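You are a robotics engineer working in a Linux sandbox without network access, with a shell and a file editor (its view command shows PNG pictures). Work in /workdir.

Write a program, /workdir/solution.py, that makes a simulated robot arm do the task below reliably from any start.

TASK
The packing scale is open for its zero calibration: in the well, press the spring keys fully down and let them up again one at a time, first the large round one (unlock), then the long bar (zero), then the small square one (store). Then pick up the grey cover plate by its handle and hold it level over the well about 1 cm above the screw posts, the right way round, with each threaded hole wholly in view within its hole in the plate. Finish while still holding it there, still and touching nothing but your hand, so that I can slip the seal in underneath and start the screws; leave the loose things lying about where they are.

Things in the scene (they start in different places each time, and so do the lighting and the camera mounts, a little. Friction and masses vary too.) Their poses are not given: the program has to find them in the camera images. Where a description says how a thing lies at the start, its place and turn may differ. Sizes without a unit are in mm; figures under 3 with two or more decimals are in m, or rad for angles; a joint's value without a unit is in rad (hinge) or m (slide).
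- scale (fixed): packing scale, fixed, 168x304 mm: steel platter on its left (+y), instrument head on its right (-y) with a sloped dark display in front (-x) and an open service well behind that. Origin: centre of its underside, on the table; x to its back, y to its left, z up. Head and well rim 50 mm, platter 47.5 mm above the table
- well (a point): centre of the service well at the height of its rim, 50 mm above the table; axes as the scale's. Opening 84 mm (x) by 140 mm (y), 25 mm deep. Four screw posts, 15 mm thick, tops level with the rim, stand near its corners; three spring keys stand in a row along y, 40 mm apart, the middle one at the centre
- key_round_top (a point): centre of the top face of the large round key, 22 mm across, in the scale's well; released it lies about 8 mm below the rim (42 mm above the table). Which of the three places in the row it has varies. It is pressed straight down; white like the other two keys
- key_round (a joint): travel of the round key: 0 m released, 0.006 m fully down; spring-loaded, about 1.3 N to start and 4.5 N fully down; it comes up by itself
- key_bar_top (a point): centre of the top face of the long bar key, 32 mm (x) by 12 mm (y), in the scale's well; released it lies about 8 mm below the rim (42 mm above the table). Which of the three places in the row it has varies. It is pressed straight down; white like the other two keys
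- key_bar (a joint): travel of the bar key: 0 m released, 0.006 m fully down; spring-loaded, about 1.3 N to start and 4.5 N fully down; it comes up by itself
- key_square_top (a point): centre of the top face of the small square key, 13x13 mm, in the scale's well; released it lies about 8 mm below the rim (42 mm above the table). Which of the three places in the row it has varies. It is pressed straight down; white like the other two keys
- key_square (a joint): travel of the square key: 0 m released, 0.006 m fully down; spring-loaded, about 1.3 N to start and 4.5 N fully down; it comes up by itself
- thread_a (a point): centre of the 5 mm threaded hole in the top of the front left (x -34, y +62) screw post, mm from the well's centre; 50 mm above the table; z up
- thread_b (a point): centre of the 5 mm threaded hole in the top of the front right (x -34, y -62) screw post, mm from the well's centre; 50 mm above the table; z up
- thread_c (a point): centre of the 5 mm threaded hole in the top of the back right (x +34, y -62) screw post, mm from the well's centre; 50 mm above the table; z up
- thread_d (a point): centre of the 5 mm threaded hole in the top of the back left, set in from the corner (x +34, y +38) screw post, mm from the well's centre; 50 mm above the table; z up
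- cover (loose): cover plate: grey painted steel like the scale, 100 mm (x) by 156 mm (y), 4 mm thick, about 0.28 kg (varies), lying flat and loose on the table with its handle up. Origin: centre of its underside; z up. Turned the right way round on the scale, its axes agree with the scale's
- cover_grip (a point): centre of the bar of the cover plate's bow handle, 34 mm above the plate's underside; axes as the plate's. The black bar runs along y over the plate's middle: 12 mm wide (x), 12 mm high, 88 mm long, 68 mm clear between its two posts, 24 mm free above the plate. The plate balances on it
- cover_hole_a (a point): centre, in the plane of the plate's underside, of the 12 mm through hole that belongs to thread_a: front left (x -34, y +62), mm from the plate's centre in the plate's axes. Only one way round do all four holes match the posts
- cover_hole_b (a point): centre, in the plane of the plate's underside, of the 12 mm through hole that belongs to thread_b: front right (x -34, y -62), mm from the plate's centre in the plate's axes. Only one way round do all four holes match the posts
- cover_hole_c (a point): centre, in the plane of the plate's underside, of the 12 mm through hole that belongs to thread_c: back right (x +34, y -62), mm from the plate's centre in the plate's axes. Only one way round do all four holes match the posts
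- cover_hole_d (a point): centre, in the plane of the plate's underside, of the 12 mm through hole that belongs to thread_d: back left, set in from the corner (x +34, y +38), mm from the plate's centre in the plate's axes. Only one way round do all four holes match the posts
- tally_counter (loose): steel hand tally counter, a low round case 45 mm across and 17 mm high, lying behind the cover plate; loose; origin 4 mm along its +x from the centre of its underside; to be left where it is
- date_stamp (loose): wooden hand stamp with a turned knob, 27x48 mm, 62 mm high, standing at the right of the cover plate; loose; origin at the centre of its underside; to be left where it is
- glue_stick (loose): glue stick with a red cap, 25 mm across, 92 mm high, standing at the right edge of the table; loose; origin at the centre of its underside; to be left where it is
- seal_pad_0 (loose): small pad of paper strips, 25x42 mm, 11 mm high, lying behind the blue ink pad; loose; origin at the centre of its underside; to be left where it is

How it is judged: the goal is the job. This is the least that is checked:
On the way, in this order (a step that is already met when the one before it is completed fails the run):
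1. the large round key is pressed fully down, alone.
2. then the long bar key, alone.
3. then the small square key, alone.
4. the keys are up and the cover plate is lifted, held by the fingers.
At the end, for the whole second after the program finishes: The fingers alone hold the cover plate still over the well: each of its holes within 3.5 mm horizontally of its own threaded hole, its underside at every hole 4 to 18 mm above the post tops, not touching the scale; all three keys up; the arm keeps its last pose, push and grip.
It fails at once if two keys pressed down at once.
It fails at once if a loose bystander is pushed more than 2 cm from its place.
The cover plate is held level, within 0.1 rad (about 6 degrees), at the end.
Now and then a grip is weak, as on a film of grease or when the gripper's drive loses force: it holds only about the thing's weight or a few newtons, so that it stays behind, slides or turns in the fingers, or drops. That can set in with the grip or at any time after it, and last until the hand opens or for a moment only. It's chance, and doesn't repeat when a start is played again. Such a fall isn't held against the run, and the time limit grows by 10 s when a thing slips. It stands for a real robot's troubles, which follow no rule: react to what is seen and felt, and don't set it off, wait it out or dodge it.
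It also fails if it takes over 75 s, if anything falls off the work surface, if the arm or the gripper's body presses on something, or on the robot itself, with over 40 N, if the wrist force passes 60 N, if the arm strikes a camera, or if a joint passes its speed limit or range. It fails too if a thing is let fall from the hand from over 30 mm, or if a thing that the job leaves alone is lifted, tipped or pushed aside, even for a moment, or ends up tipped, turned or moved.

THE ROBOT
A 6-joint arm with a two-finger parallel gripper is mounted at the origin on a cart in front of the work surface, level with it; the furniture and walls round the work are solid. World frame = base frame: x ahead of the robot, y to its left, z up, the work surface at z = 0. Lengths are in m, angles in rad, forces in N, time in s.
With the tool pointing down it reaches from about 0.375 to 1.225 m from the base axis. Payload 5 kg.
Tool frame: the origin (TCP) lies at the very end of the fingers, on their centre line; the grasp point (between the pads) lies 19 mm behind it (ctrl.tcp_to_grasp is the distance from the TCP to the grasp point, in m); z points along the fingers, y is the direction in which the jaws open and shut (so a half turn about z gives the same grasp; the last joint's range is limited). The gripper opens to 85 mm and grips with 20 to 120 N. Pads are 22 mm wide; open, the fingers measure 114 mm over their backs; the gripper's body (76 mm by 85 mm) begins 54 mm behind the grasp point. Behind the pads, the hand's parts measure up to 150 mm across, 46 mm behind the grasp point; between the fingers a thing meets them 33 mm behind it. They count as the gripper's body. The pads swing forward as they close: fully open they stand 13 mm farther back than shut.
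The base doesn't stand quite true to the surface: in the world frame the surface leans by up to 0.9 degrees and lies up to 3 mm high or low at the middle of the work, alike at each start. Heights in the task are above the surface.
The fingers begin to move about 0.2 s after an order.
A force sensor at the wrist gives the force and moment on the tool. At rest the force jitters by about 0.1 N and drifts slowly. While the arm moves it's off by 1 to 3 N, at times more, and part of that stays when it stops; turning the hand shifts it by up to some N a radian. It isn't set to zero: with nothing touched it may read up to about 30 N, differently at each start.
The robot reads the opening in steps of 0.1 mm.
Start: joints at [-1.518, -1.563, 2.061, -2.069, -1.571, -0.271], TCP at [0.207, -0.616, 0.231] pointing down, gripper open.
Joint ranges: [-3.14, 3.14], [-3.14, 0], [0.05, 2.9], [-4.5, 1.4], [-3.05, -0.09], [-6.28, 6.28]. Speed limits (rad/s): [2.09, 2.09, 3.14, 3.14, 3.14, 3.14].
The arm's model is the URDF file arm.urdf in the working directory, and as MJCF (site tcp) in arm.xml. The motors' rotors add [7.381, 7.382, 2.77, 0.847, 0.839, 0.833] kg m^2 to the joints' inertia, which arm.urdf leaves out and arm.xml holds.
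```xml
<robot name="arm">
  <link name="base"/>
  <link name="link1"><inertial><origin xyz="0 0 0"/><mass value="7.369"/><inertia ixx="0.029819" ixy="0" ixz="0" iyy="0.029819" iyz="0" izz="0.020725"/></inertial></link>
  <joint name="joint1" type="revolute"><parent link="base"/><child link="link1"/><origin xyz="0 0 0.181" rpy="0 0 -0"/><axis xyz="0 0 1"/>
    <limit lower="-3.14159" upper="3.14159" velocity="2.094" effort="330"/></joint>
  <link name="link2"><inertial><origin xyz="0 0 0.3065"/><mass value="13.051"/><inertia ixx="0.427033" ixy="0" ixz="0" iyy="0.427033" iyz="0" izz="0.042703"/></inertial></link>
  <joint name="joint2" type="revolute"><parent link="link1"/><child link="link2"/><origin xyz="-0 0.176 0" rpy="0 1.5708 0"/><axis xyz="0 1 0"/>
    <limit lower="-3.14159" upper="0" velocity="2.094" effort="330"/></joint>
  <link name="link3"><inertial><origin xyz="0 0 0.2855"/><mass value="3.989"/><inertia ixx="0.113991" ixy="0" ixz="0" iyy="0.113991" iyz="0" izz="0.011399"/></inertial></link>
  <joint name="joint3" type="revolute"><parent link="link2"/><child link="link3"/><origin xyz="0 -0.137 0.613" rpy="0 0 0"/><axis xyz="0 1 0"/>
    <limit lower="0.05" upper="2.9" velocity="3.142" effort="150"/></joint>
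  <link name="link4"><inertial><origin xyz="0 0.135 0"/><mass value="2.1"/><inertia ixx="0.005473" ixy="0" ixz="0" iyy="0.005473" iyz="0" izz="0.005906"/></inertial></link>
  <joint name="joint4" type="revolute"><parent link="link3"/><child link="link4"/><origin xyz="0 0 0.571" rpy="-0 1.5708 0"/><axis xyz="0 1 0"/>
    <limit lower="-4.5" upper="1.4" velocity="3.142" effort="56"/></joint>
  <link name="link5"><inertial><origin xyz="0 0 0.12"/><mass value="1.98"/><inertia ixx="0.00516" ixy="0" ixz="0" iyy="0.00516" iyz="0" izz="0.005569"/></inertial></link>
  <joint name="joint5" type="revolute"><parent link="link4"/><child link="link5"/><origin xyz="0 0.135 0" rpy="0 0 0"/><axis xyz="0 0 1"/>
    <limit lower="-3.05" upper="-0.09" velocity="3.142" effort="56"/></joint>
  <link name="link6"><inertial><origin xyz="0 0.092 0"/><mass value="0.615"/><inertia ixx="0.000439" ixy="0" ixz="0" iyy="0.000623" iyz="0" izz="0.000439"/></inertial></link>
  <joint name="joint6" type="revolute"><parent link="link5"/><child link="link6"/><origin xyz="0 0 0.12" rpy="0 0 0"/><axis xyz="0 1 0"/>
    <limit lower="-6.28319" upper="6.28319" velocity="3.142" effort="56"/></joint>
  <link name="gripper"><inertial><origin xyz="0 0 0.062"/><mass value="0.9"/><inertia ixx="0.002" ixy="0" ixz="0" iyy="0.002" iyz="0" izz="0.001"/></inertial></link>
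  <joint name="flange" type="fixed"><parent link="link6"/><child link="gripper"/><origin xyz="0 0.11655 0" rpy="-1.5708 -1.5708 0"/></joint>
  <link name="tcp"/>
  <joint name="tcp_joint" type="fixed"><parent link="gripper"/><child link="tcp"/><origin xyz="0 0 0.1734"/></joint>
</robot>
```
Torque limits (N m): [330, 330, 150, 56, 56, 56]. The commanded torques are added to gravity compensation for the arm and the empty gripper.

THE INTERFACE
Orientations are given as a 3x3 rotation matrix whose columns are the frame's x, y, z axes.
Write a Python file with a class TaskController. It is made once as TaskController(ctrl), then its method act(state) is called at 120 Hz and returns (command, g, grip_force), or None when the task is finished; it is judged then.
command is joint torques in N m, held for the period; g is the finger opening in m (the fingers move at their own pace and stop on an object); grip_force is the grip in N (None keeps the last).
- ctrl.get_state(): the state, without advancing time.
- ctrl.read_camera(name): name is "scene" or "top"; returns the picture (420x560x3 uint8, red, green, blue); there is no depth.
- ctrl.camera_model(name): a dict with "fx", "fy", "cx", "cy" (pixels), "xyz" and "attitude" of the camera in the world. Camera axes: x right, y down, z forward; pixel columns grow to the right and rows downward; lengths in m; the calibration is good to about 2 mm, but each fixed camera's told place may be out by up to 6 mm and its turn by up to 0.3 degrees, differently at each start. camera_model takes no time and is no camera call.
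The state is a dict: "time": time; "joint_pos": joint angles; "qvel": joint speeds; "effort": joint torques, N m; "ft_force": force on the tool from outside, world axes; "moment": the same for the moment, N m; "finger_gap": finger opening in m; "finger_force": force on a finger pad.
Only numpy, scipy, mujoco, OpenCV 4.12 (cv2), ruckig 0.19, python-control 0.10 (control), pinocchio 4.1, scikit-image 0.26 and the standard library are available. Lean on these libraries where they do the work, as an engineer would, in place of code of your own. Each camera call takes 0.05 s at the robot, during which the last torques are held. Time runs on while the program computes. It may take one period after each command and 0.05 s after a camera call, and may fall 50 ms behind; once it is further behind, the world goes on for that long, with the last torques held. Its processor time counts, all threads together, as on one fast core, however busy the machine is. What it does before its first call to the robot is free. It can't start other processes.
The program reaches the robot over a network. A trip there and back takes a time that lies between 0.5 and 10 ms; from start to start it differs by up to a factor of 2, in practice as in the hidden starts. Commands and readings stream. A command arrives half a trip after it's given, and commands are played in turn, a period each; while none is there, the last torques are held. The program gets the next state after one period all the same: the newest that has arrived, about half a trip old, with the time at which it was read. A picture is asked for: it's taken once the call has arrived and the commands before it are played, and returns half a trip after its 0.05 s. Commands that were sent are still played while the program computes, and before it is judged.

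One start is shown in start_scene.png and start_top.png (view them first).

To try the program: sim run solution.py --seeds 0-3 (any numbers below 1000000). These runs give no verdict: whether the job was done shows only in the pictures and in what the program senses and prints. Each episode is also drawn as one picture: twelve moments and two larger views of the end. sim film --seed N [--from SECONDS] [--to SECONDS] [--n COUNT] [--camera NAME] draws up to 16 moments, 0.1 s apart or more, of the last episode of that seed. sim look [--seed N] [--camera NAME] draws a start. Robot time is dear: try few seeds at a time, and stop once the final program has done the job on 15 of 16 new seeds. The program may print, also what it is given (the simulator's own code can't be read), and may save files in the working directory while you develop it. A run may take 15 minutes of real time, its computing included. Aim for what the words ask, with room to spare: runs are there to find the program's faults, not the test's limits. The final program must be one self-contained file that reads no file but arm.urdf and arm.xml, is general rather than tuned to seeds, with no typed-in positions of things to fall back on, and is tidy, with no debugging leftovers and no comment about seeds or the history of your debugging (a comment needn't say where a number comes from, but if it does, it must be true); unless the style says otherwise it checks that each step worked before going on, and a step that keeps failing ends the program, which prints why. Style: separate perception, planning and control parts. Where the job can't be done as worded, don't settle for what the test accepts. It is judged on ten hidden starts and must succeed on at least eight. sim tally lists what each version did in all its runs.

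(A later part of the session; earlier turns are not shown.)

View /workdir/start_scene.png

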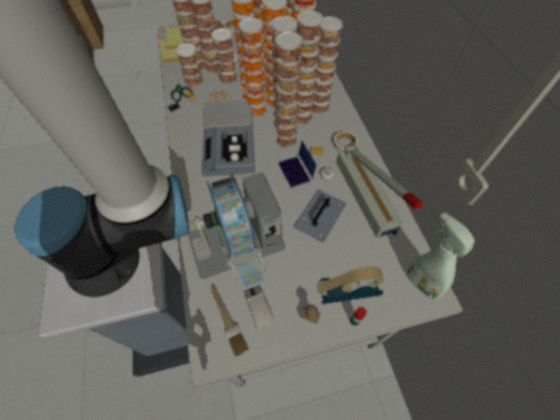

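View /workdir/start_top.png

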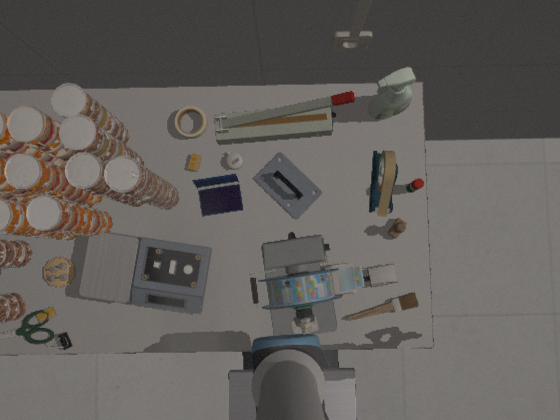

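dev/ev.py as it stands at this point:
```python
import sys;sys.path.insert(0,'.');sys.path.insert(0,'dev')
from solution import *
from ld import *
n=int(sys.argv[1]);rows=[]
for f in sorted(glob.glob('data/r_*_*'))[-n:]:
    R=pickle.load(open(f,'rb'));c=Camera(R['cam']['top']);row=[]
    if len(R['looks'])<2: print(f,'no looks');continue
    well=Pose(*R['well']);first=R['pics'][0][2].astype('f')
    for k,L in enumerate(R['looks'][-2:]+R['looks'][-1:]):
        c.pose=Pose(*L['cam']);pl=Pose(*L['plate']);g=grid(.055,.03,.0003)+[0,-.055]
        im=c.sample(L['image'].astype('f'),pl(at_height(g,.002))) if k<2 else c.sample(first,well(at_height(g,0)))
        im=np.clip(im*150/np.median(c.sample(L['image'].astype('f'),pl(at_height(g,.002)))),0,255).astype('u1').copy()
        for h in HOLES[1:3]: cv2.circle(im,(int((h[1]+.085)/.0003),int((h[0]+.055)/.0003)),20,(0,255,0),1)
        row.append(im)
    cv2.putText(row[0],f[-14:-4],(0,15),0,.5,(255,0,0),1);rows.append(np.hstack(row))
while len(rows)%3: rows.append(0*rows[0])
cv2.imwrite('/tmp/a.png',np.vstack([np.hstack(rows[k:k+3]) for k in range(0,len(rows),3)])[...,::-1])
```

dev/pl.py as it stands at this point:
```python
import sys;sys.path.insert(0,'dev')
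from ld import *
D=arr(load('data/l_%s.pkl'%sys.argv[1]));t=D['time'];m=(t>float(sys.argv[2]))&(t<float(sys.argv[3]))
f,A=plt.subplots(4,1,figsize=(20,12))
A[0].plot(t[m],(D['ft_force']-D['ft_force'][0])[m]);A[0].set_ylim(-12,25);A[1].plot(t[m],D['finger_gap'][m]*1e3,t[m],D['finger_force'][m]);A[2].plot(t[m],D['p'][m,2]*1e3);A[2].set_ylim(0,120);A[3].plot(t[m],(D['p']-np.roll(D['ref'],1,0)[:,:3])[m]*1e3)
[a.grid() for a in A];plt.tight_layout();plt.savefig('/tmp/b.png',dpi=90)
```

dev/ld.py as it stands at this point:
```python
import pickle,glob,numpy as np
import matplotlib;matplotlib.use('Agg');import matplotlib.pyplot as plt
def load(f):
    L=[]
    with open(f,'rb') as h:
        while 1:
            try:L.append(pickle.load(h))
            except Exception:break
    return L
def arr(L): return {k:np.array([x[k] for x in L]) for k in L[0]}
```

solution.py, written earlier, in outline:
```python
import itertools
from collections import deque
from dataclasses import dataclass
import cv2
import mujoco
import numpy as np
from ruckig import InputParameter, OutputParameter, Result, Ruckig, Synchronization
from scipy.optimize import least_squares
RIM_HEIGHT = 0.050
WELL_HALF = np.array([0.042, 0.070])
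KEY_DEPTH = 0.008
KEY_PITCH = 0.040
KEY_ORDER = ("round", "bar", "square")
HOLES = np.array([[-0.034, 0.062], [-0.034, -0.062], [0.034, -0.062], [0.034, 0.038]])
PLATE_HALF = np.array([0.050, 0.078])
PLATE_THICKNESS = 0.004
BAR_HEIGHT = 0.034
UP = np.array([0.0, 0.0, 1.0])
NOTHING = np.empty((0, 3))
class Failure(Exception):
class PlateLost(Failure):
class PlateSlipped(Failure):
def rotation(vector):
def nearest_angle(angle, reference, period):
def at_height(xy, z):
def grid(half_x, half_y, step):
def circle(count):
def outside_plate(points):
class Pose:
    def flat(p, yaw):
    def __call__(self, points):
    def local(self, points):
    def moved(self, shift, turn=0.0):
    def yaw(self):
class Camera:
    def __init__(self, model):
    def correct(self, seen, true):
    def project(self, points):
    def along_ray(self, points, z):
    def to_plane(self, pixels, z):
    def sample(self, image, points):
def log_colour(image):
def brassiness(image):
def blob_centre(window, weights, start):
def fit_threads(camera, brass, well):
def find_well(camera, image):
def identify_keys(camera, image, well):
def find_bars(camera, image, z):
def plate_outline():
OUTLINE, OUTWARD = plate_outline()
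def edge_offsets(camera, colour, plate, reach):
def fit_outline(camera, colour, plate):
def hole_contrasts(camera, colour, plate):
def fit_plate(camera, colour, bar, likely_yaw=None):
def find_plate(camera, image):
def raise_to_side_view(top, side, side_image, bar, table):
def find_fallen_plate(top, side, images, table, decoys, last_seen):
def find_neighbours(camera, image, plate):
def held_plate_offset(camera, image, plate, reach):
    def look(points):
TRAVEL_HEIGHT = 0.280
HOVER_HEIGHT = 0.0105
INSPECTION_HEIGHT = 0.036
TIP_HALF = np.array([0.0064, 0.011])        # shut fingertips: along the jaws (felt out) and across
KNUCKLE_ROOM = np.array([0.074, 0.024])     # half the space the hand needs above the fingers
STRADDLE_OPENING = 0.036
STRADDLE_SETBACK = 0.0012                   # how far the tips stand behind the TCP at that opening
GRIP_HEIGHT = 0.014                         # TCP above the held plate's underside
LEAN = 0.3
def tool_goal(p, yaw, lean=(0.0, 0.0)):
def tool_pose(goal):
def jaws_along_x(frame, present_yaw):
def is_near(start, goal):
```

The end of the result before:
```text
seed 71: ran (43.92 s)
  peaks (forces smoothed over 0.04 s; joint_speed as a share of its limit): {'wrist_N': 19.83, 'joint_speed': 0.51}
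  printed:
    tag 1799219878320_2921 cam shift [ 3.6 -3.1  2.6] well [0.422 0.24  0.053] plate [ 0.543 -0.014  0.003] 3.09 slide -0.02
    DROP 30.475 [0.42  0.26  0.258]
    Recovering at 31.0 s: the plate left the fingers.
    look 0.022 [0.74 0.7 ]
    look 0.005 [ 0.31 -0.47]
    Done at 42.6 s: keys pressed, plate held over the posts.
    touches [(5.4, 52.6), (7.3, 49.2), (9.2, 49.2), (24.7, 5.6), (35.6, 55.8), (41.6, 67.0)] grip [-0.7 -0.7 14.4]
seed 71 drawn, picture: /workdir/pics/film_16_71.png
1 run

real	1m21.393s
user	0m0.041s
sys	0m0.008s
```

```bash
cd /workdir; (cat solution.py dev/wrap.py dev/drop.py; echo "COND=lambda s: s.arm.pose.p[1]>-0.12+0.27*((s.models['top']['xyz'][0]*1e4)%1)") > dev/d.py; time sim run dev/d.py --seeds 3,4,5,7
```

```text
seed 3: ran (45.63 s)
  peaks (forces smoothed over 0.04 s; joint_speed as a share of its limit): {'wrist_N': 21.0, 'joint_speed': 0.51}
  printed:
    tag 1799219967079_2958 cam shift [0.4 4.6 2.6] well [0.417 0.232 0.053] plate [ 0.615 -0.031  0.003] -1.4 slide 0.0
    DROP 26.3417 [0.551 0.046 0.28 ]
    Recovering at 26.8 s: the plate left the fingers.
    found [0.438 0.228 0.047] -0.01 30.1333
    look 0.022 [0.04 0.2 ]
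    look 0.005 [ 0.03 -0.28]
    Done at 44.3 s: keys pressed, plate held over the posts.
    touches [(5.3, 52.6), (7.7, 49.1), (9.7, 49.1), (22.3, 5.7), (37.2, 55.7), (43.4, 67.0)] grip [-0.  -0.2 14.5]
seed 4: stopped at 39.43 s: the force at the wrist passed 60 N (39.43 s)
  peaks (forces smoothed over 0.04 s; joint_speed as a share of its limit): {'wrist_N': 60.54, 'joint_speed': 0.73}
  printed:
    tag 1799219967009_2963 cam shift [ 4.3 -2.   2.8] well [0.438 0.253 0.053] plate [ 0.601 -0.085  0.003] -1.9 slide 0.0
    DROP 26.2167 [0.548 0.015 0.28 ]
    Recovering at 26.7 s: the plate left the fingers.
    Trying again: the fallen plate is not to be seen handle up.
    found [0.626 0.178 0.027] 0.13 30.7417
    Recovering at 39.4 s: the fingers did not close on the handle.
seed 5: ran (56.93 s)
  peaks (forces smoothed over 0.04 s; joint_speed as a share of its limit): {'wrist_N': 17.71, 'joint_speed': 0.74}
  printed:
    tag 1799219967035_2961 cam shift [-0.4 -0.2  2.9] well [0.438 0.281 0.053] plate [ 0.611 -0.039  0.003] 1.63 slide 0.0
    DROP 26.2917 [ 0.596 -0.024  0.28 ]
    Recovering at 26.8 s: the plate left the fingers.
    found [0.543 0.132 0.011] -0.24 30.7167
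    look 0.022 [ 2.15 -0.54]
    Recovering at 45.4 s: the plate did not meet the posts at the expected height.
    look 0.022 [-0.12  0.69]
    look 0.005 [ 0.16 -0.63]
    Done at 55.6 s: keys pressed, plate held over the posts.
    touches [(5.4, 52.9), (7.5, 49.4), (9.6, 49.4), (22.3, 5.7), (38.0, 17.0), (45.4, 74.6), (46.0, 74.0), (48.6, 55.9), (54.7, 67.3)] grip [ 0.1 -0.7 14.4]
seed 7: ran (76.27 s)
  peaks (forces smoothed over 0.04 s; joint_speed as a share of its limit): {'wrist_N': 18.65, 'joint_speed': 0.68}
  printed:
    tag 1799219967002_2964 cam shift [-0.7 -0.2  2.9] well [0.43  0.289 0.053] plate [ 0.623 -0.01   0.003] 1.03 slide 0.0
    DROP 26.15 [0.553 0.094 0.28 ]
    Recovering at 26.6 s: the plate left the fingers.
    found [0.468 0.279 0.051] -0.06 30.0833
    look 0.022 [-0.35 -0.38]
    Recovering at 44.5 s: the plate sits askew in the fingers.
    look 0.022 [-0.34  0.23]
    Recovering at 54.6 s: the plate sits askew in the fingers.
    look 0.022 [-0.27 -0.03]
    Recovering at 64.8 s: the plate sits askew in the fingers.
    look 0.022 [-0.33  0.1 ]
    Recovering at 74.9 s: the plate sits askew in the fingers.
    Stopped at 74.9 s: the plate could not be held (the plate sits askew in the fingers).
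    touches [(5.5, 52.9), (7.5, 49.4), (9.6, 49.4), (22.3, 5.8), (37.6, 56.0), (43.8, 67.3), (45.8, 67.2), (47.8, 55.9), (53.9, 67.3), (56.0, 67.2), (58.0, 55.8), (64.1, 67.2), (66.1, 67.2), (68.1, 55.8), (74.2, 67.2)] grip [ 0.3 -0.1 14.3]
seed 3 drawn, picture: /workdir/pics/film_20_3.png
seed 4 drawn, picture: /workdir/pics/film_20_4.png
seed 5 drawn, picture: /workdir/pics/film_20_5.png
seed 7 drawn, picture: /workdir/pics/film_20_7.png
4 run

real	2m40.967s
user	0m0.040s
sys	0m0.009s
```

```bash
cd /workdir; python dev/ev.py 4; python dev/pl.py 1799219967009_2963 25 41;  sim film --seed 4 --from 26 --to 39.5 --n 16 --camera scene
```

View /tmp/a.png

View /workdir/pics/film_20_4.png

View /tmp/b.png

```text
picture: /workdir/pics/part_1_4.png
```

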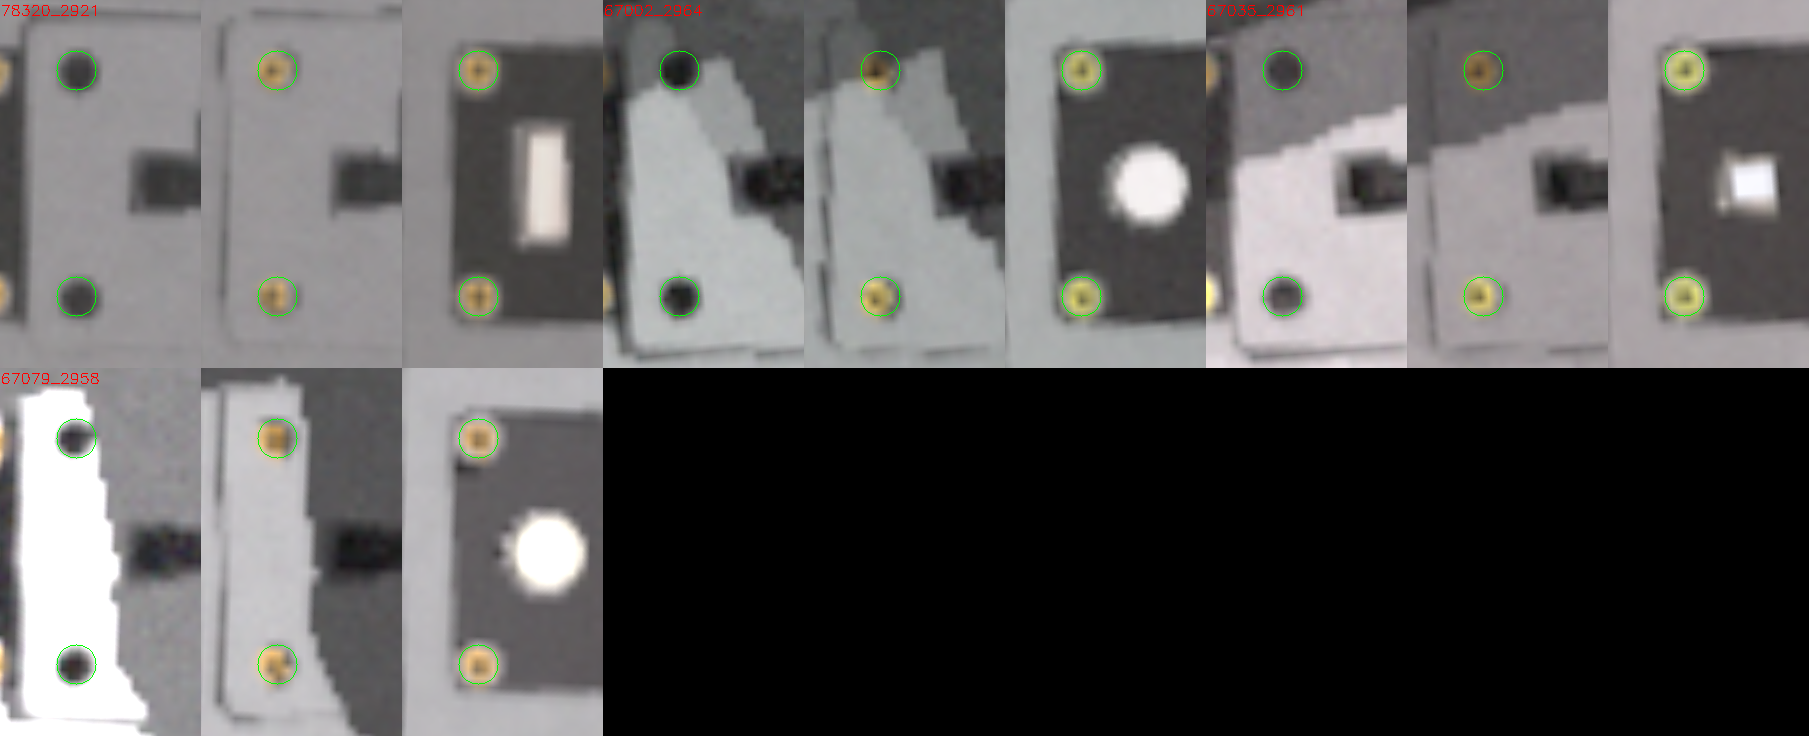

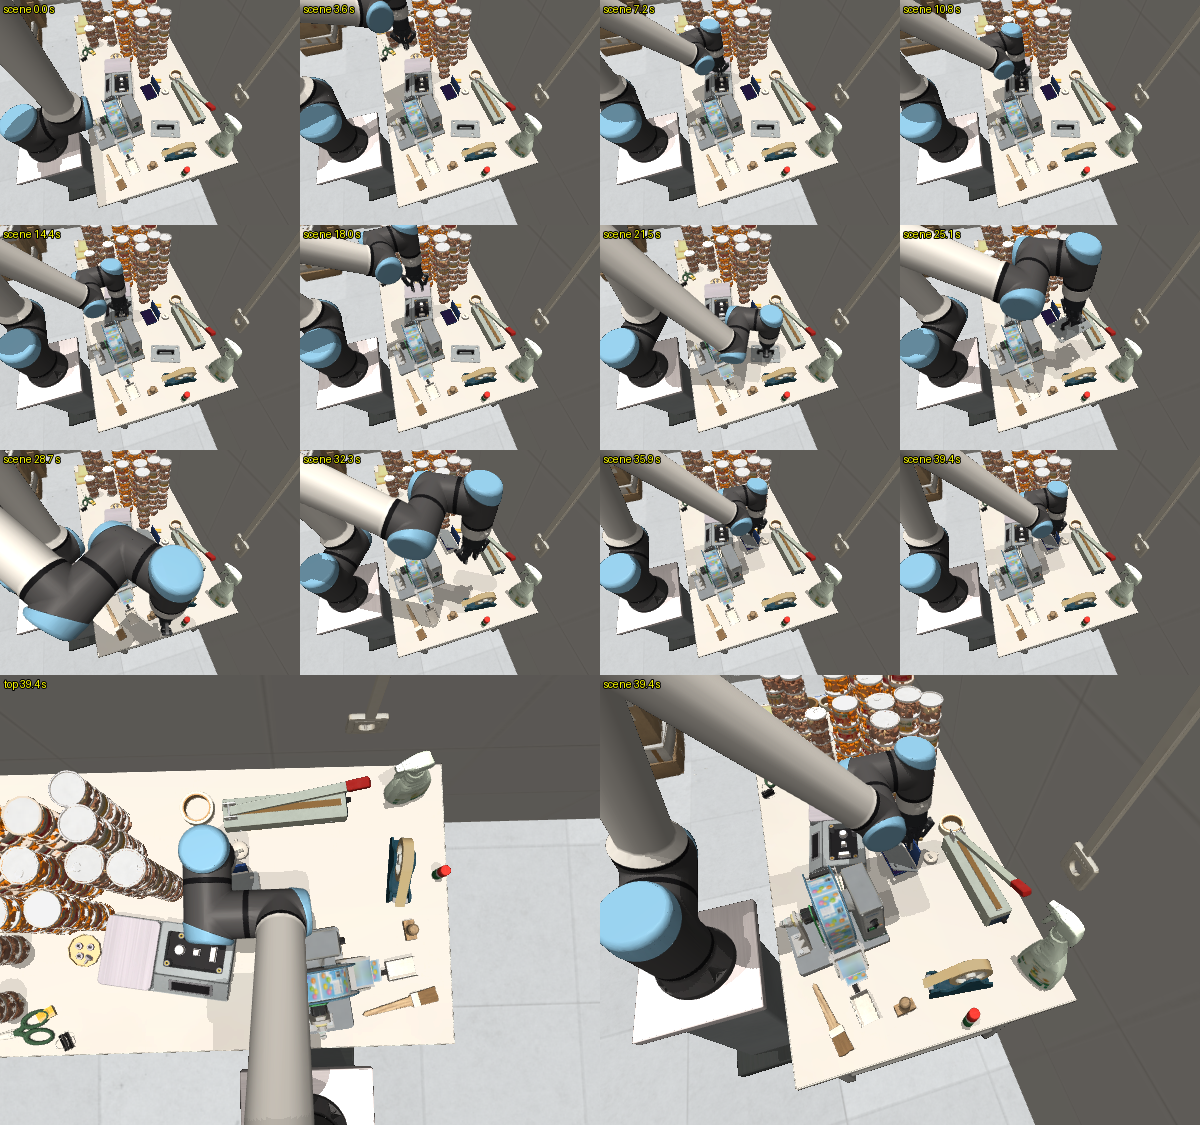

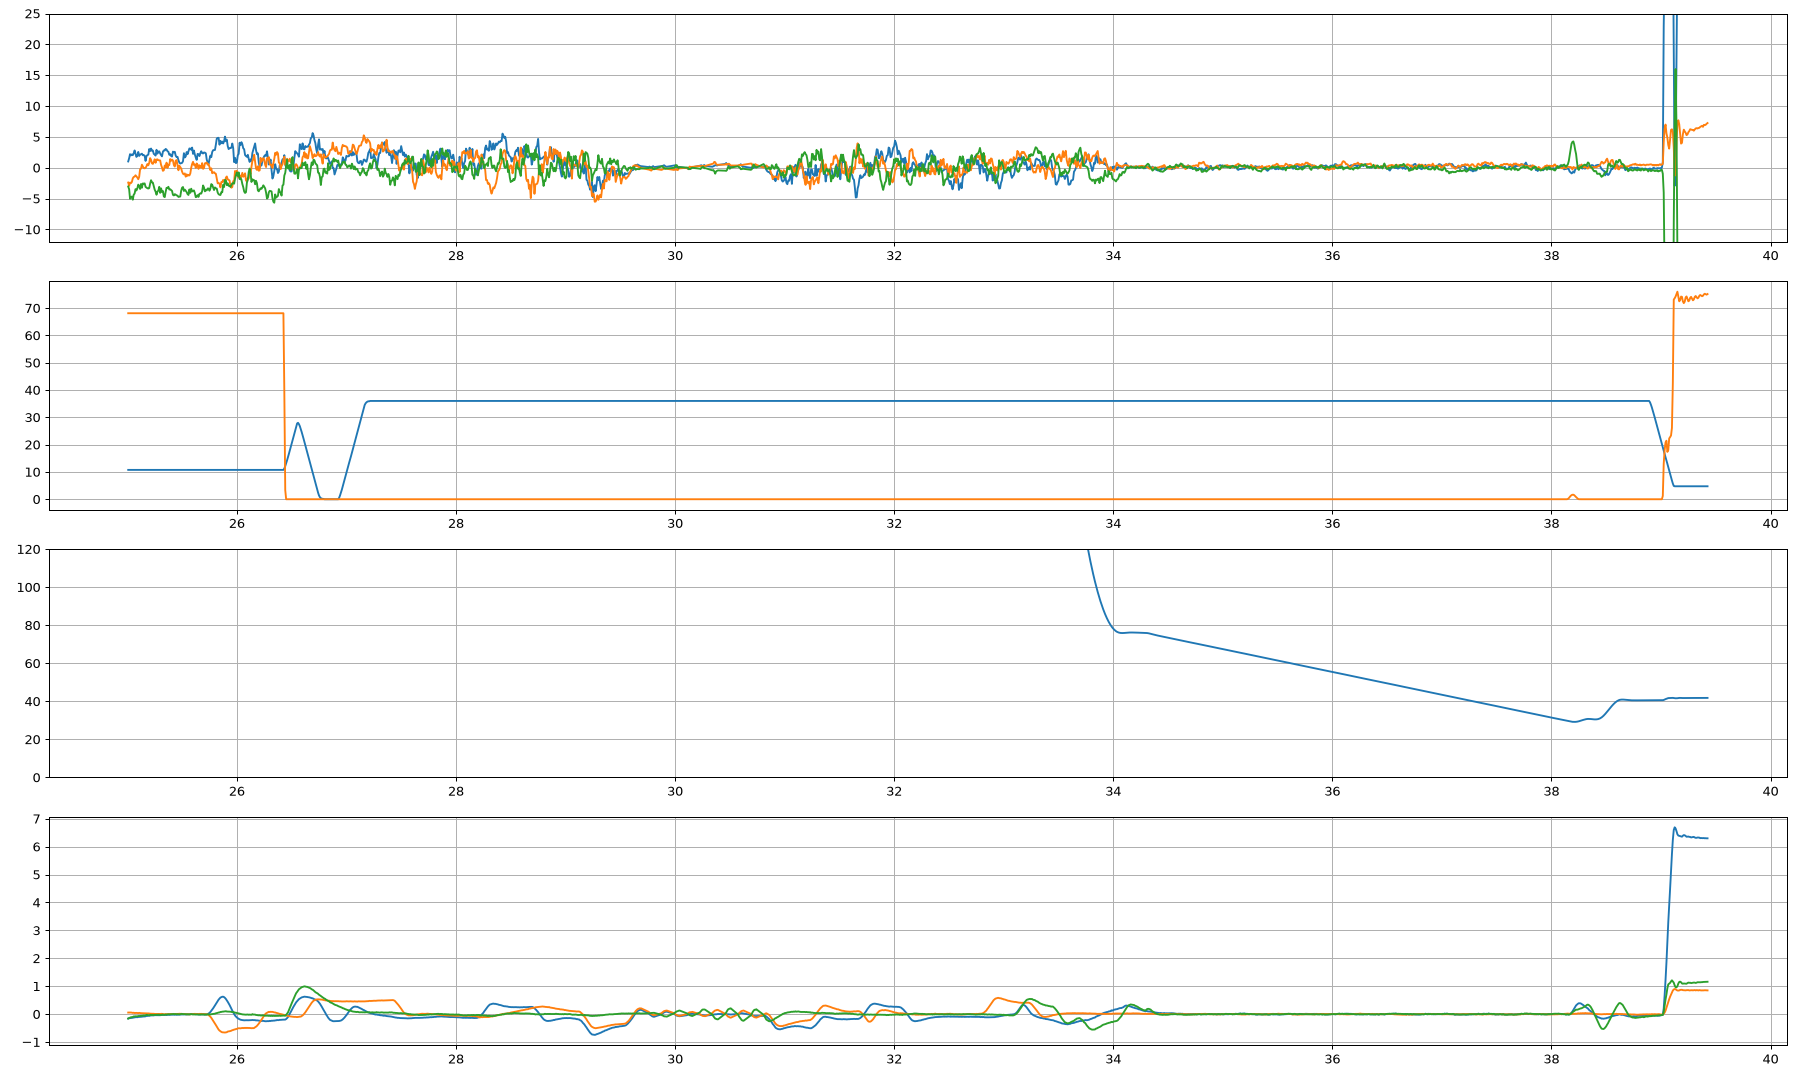

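```bash
cd /workdir; sim film --seed 4 --from 30 --to 30.2 --n 1 --camera top; cat > dev/a5.py <<'E'
import sys;sys.path.insert(0,'.');sys.path.insert(0,'dev')
from solution import *
from ld import *
np.set_printoptions(precision=2,suppress=True);tiles=[]
for f in sorted(glob.glob('data/r_*_*')):
    R=pickle.load(open(f,'rb'));c=Camera(R['cam']['top']);well=Pose(*R['well']);first=R['pics'][0][2].astype('f')
    for L in R['looks'][-2:]:
        c.pose=Pose(*L['cam']);pl=Pose(*L['plate']);I=L['image'].astype('f')
        if L['reach']>.01:
            o=held_plate_offset(c,I,pl,.022);P=lambda r:c.sample(I,pl(at_height(HOLES[1:3,None]+o[:2]+r*circle(16),.002))).mean(-1)
            print(f[-14:-4],'contrast',1-P(.003).mean(1)/np.percentile(P(.01),20,axis=1),end=' ')
        else:
            out=[]
            for im,ps in ((I,pl),(first,well)):
              for sh in ((0,0),(0,.004),(0,-.004)) if im is I else ((0,0),):
                ch=np.log(im+10)@np.float32([1,.5,-1.5]);P=lambda r:c.sample(ch,ps(at_height(HOLES[1:3,None]+sh+r*circle(16),.002)))
                out.append(P(.0035).mean(1)-np.median(P(.011),1))
            print(*out)
    if len(R['pics'])>3 and any(p[0]=='scene' for p in R['pics']):
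        k=[p[0] for p in R['pics']].index('scene');T=R['pics'][k-1][2].astype('f');S=R['pics'][k][2].astype('f');side=Camera(R['cam']['scene'])
        for b in find_bars(c,T,.003):
            b2=raise_to_side_view(c,side,S,b,.003);p,l=fit_plate(c,log_colour(T),b2);print('    ',b2.p*1e3,round(l,2),round(fit_outline(c,log_colour(T),b2)[1],2))
        tiles.append(np.vstack([T[150:310,110:310],S[90:250,170:370]]))
cv2.imwrite('/tmp/a.png',cv2.resize(np.clip(np.hstack(tiles)*1.4,0,255).astype('u1')[...,::-1],None,fx=3,fy=3,interpolation=2))
E
python dev/a5.py
```

View /tmp/a.png

View /workdir/pics/part_2_4.png

```text
picture: /workdir/pics/part_2_4.png
13496_2791 contrast [0.56 0.6 ] [0.65 0.63] [0.27 0.27] [0.47 0.48] [0.72 0.7 ]
13593_2793 contrast [0.64 0.73] [0.54 0.54] [0.25 0.25] [0.47 0.51] [0.65 0.63]
13824_2789 contrast [0.68 0.7 ] [0.66 0.64] [0.32 0.34] [0.49 0.47] [0.62 0.61]
13828_2790 contrast [0.63 0.65] [0.51 0.53] [0.23 0.27] [0.44 0.41] [0.76 0.75]
78320_2921 contrast [0.58 0.56] [0.51 0.45] [0.2  0.22] [0.42 0.35] [0.61 0.6 ]
67002_2964 contrast [0.58 0.73] [0.48 0.6 ] [0.2  0.25] [0.44 0.49] [0.6  0.65]
     [346.19 296.49  15.  ] 0.38 0.38
     [622.8  176.59  59.  ] 0.33 0.33
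     [468.48 274.24  51.  ] 1.6 1.0
     [ 46.77 -77.8    3.  ] 0.38 0.38
     [390.26 -24.53   3.  ] 0.62 0.47
     [518.93 579.37   3.  ] 0.47 0.47
67035_2961 contrast [0.49 0.61] [0.56 0.56] [0.27 0.29] [0.43 0.46] [0.6  0.61]
     [201.33 -32.42   3.  ] 0.42 0.42
     [354.02 290.2    3.  ] 0.38 0.38
     [627.05 178.76  23.  ] 0.2 0.2
     [ 56.37 -72.62   3.  ] 0.3 0.3
     [539.57 130.2   11.  ] 1.6 1.0
     [524.41 579.49   3.  ] 0.37 0.37
     [ 257.58 -339.44    3.  ] 0.1 0.1
67079_2958 contrast [0.39 0.73] [0.55 0.52] [0.25 0.25] [0.5  0.45] [0.57 0.59]
     [332.08 229.68  -1.  ] 0.48 0.48
     [ 648.15 -220.1     3.  ] 0.3 0.3
     [439.23 223.4   43.  ] 1.18 0.87
     [390.17 -21.39   3.  ] 0.57 0.53
     [481.48  22.79   3.  ] 0.05 0.05
     [ 645.28 -235.61   15.  ] 0.3 0.3
```

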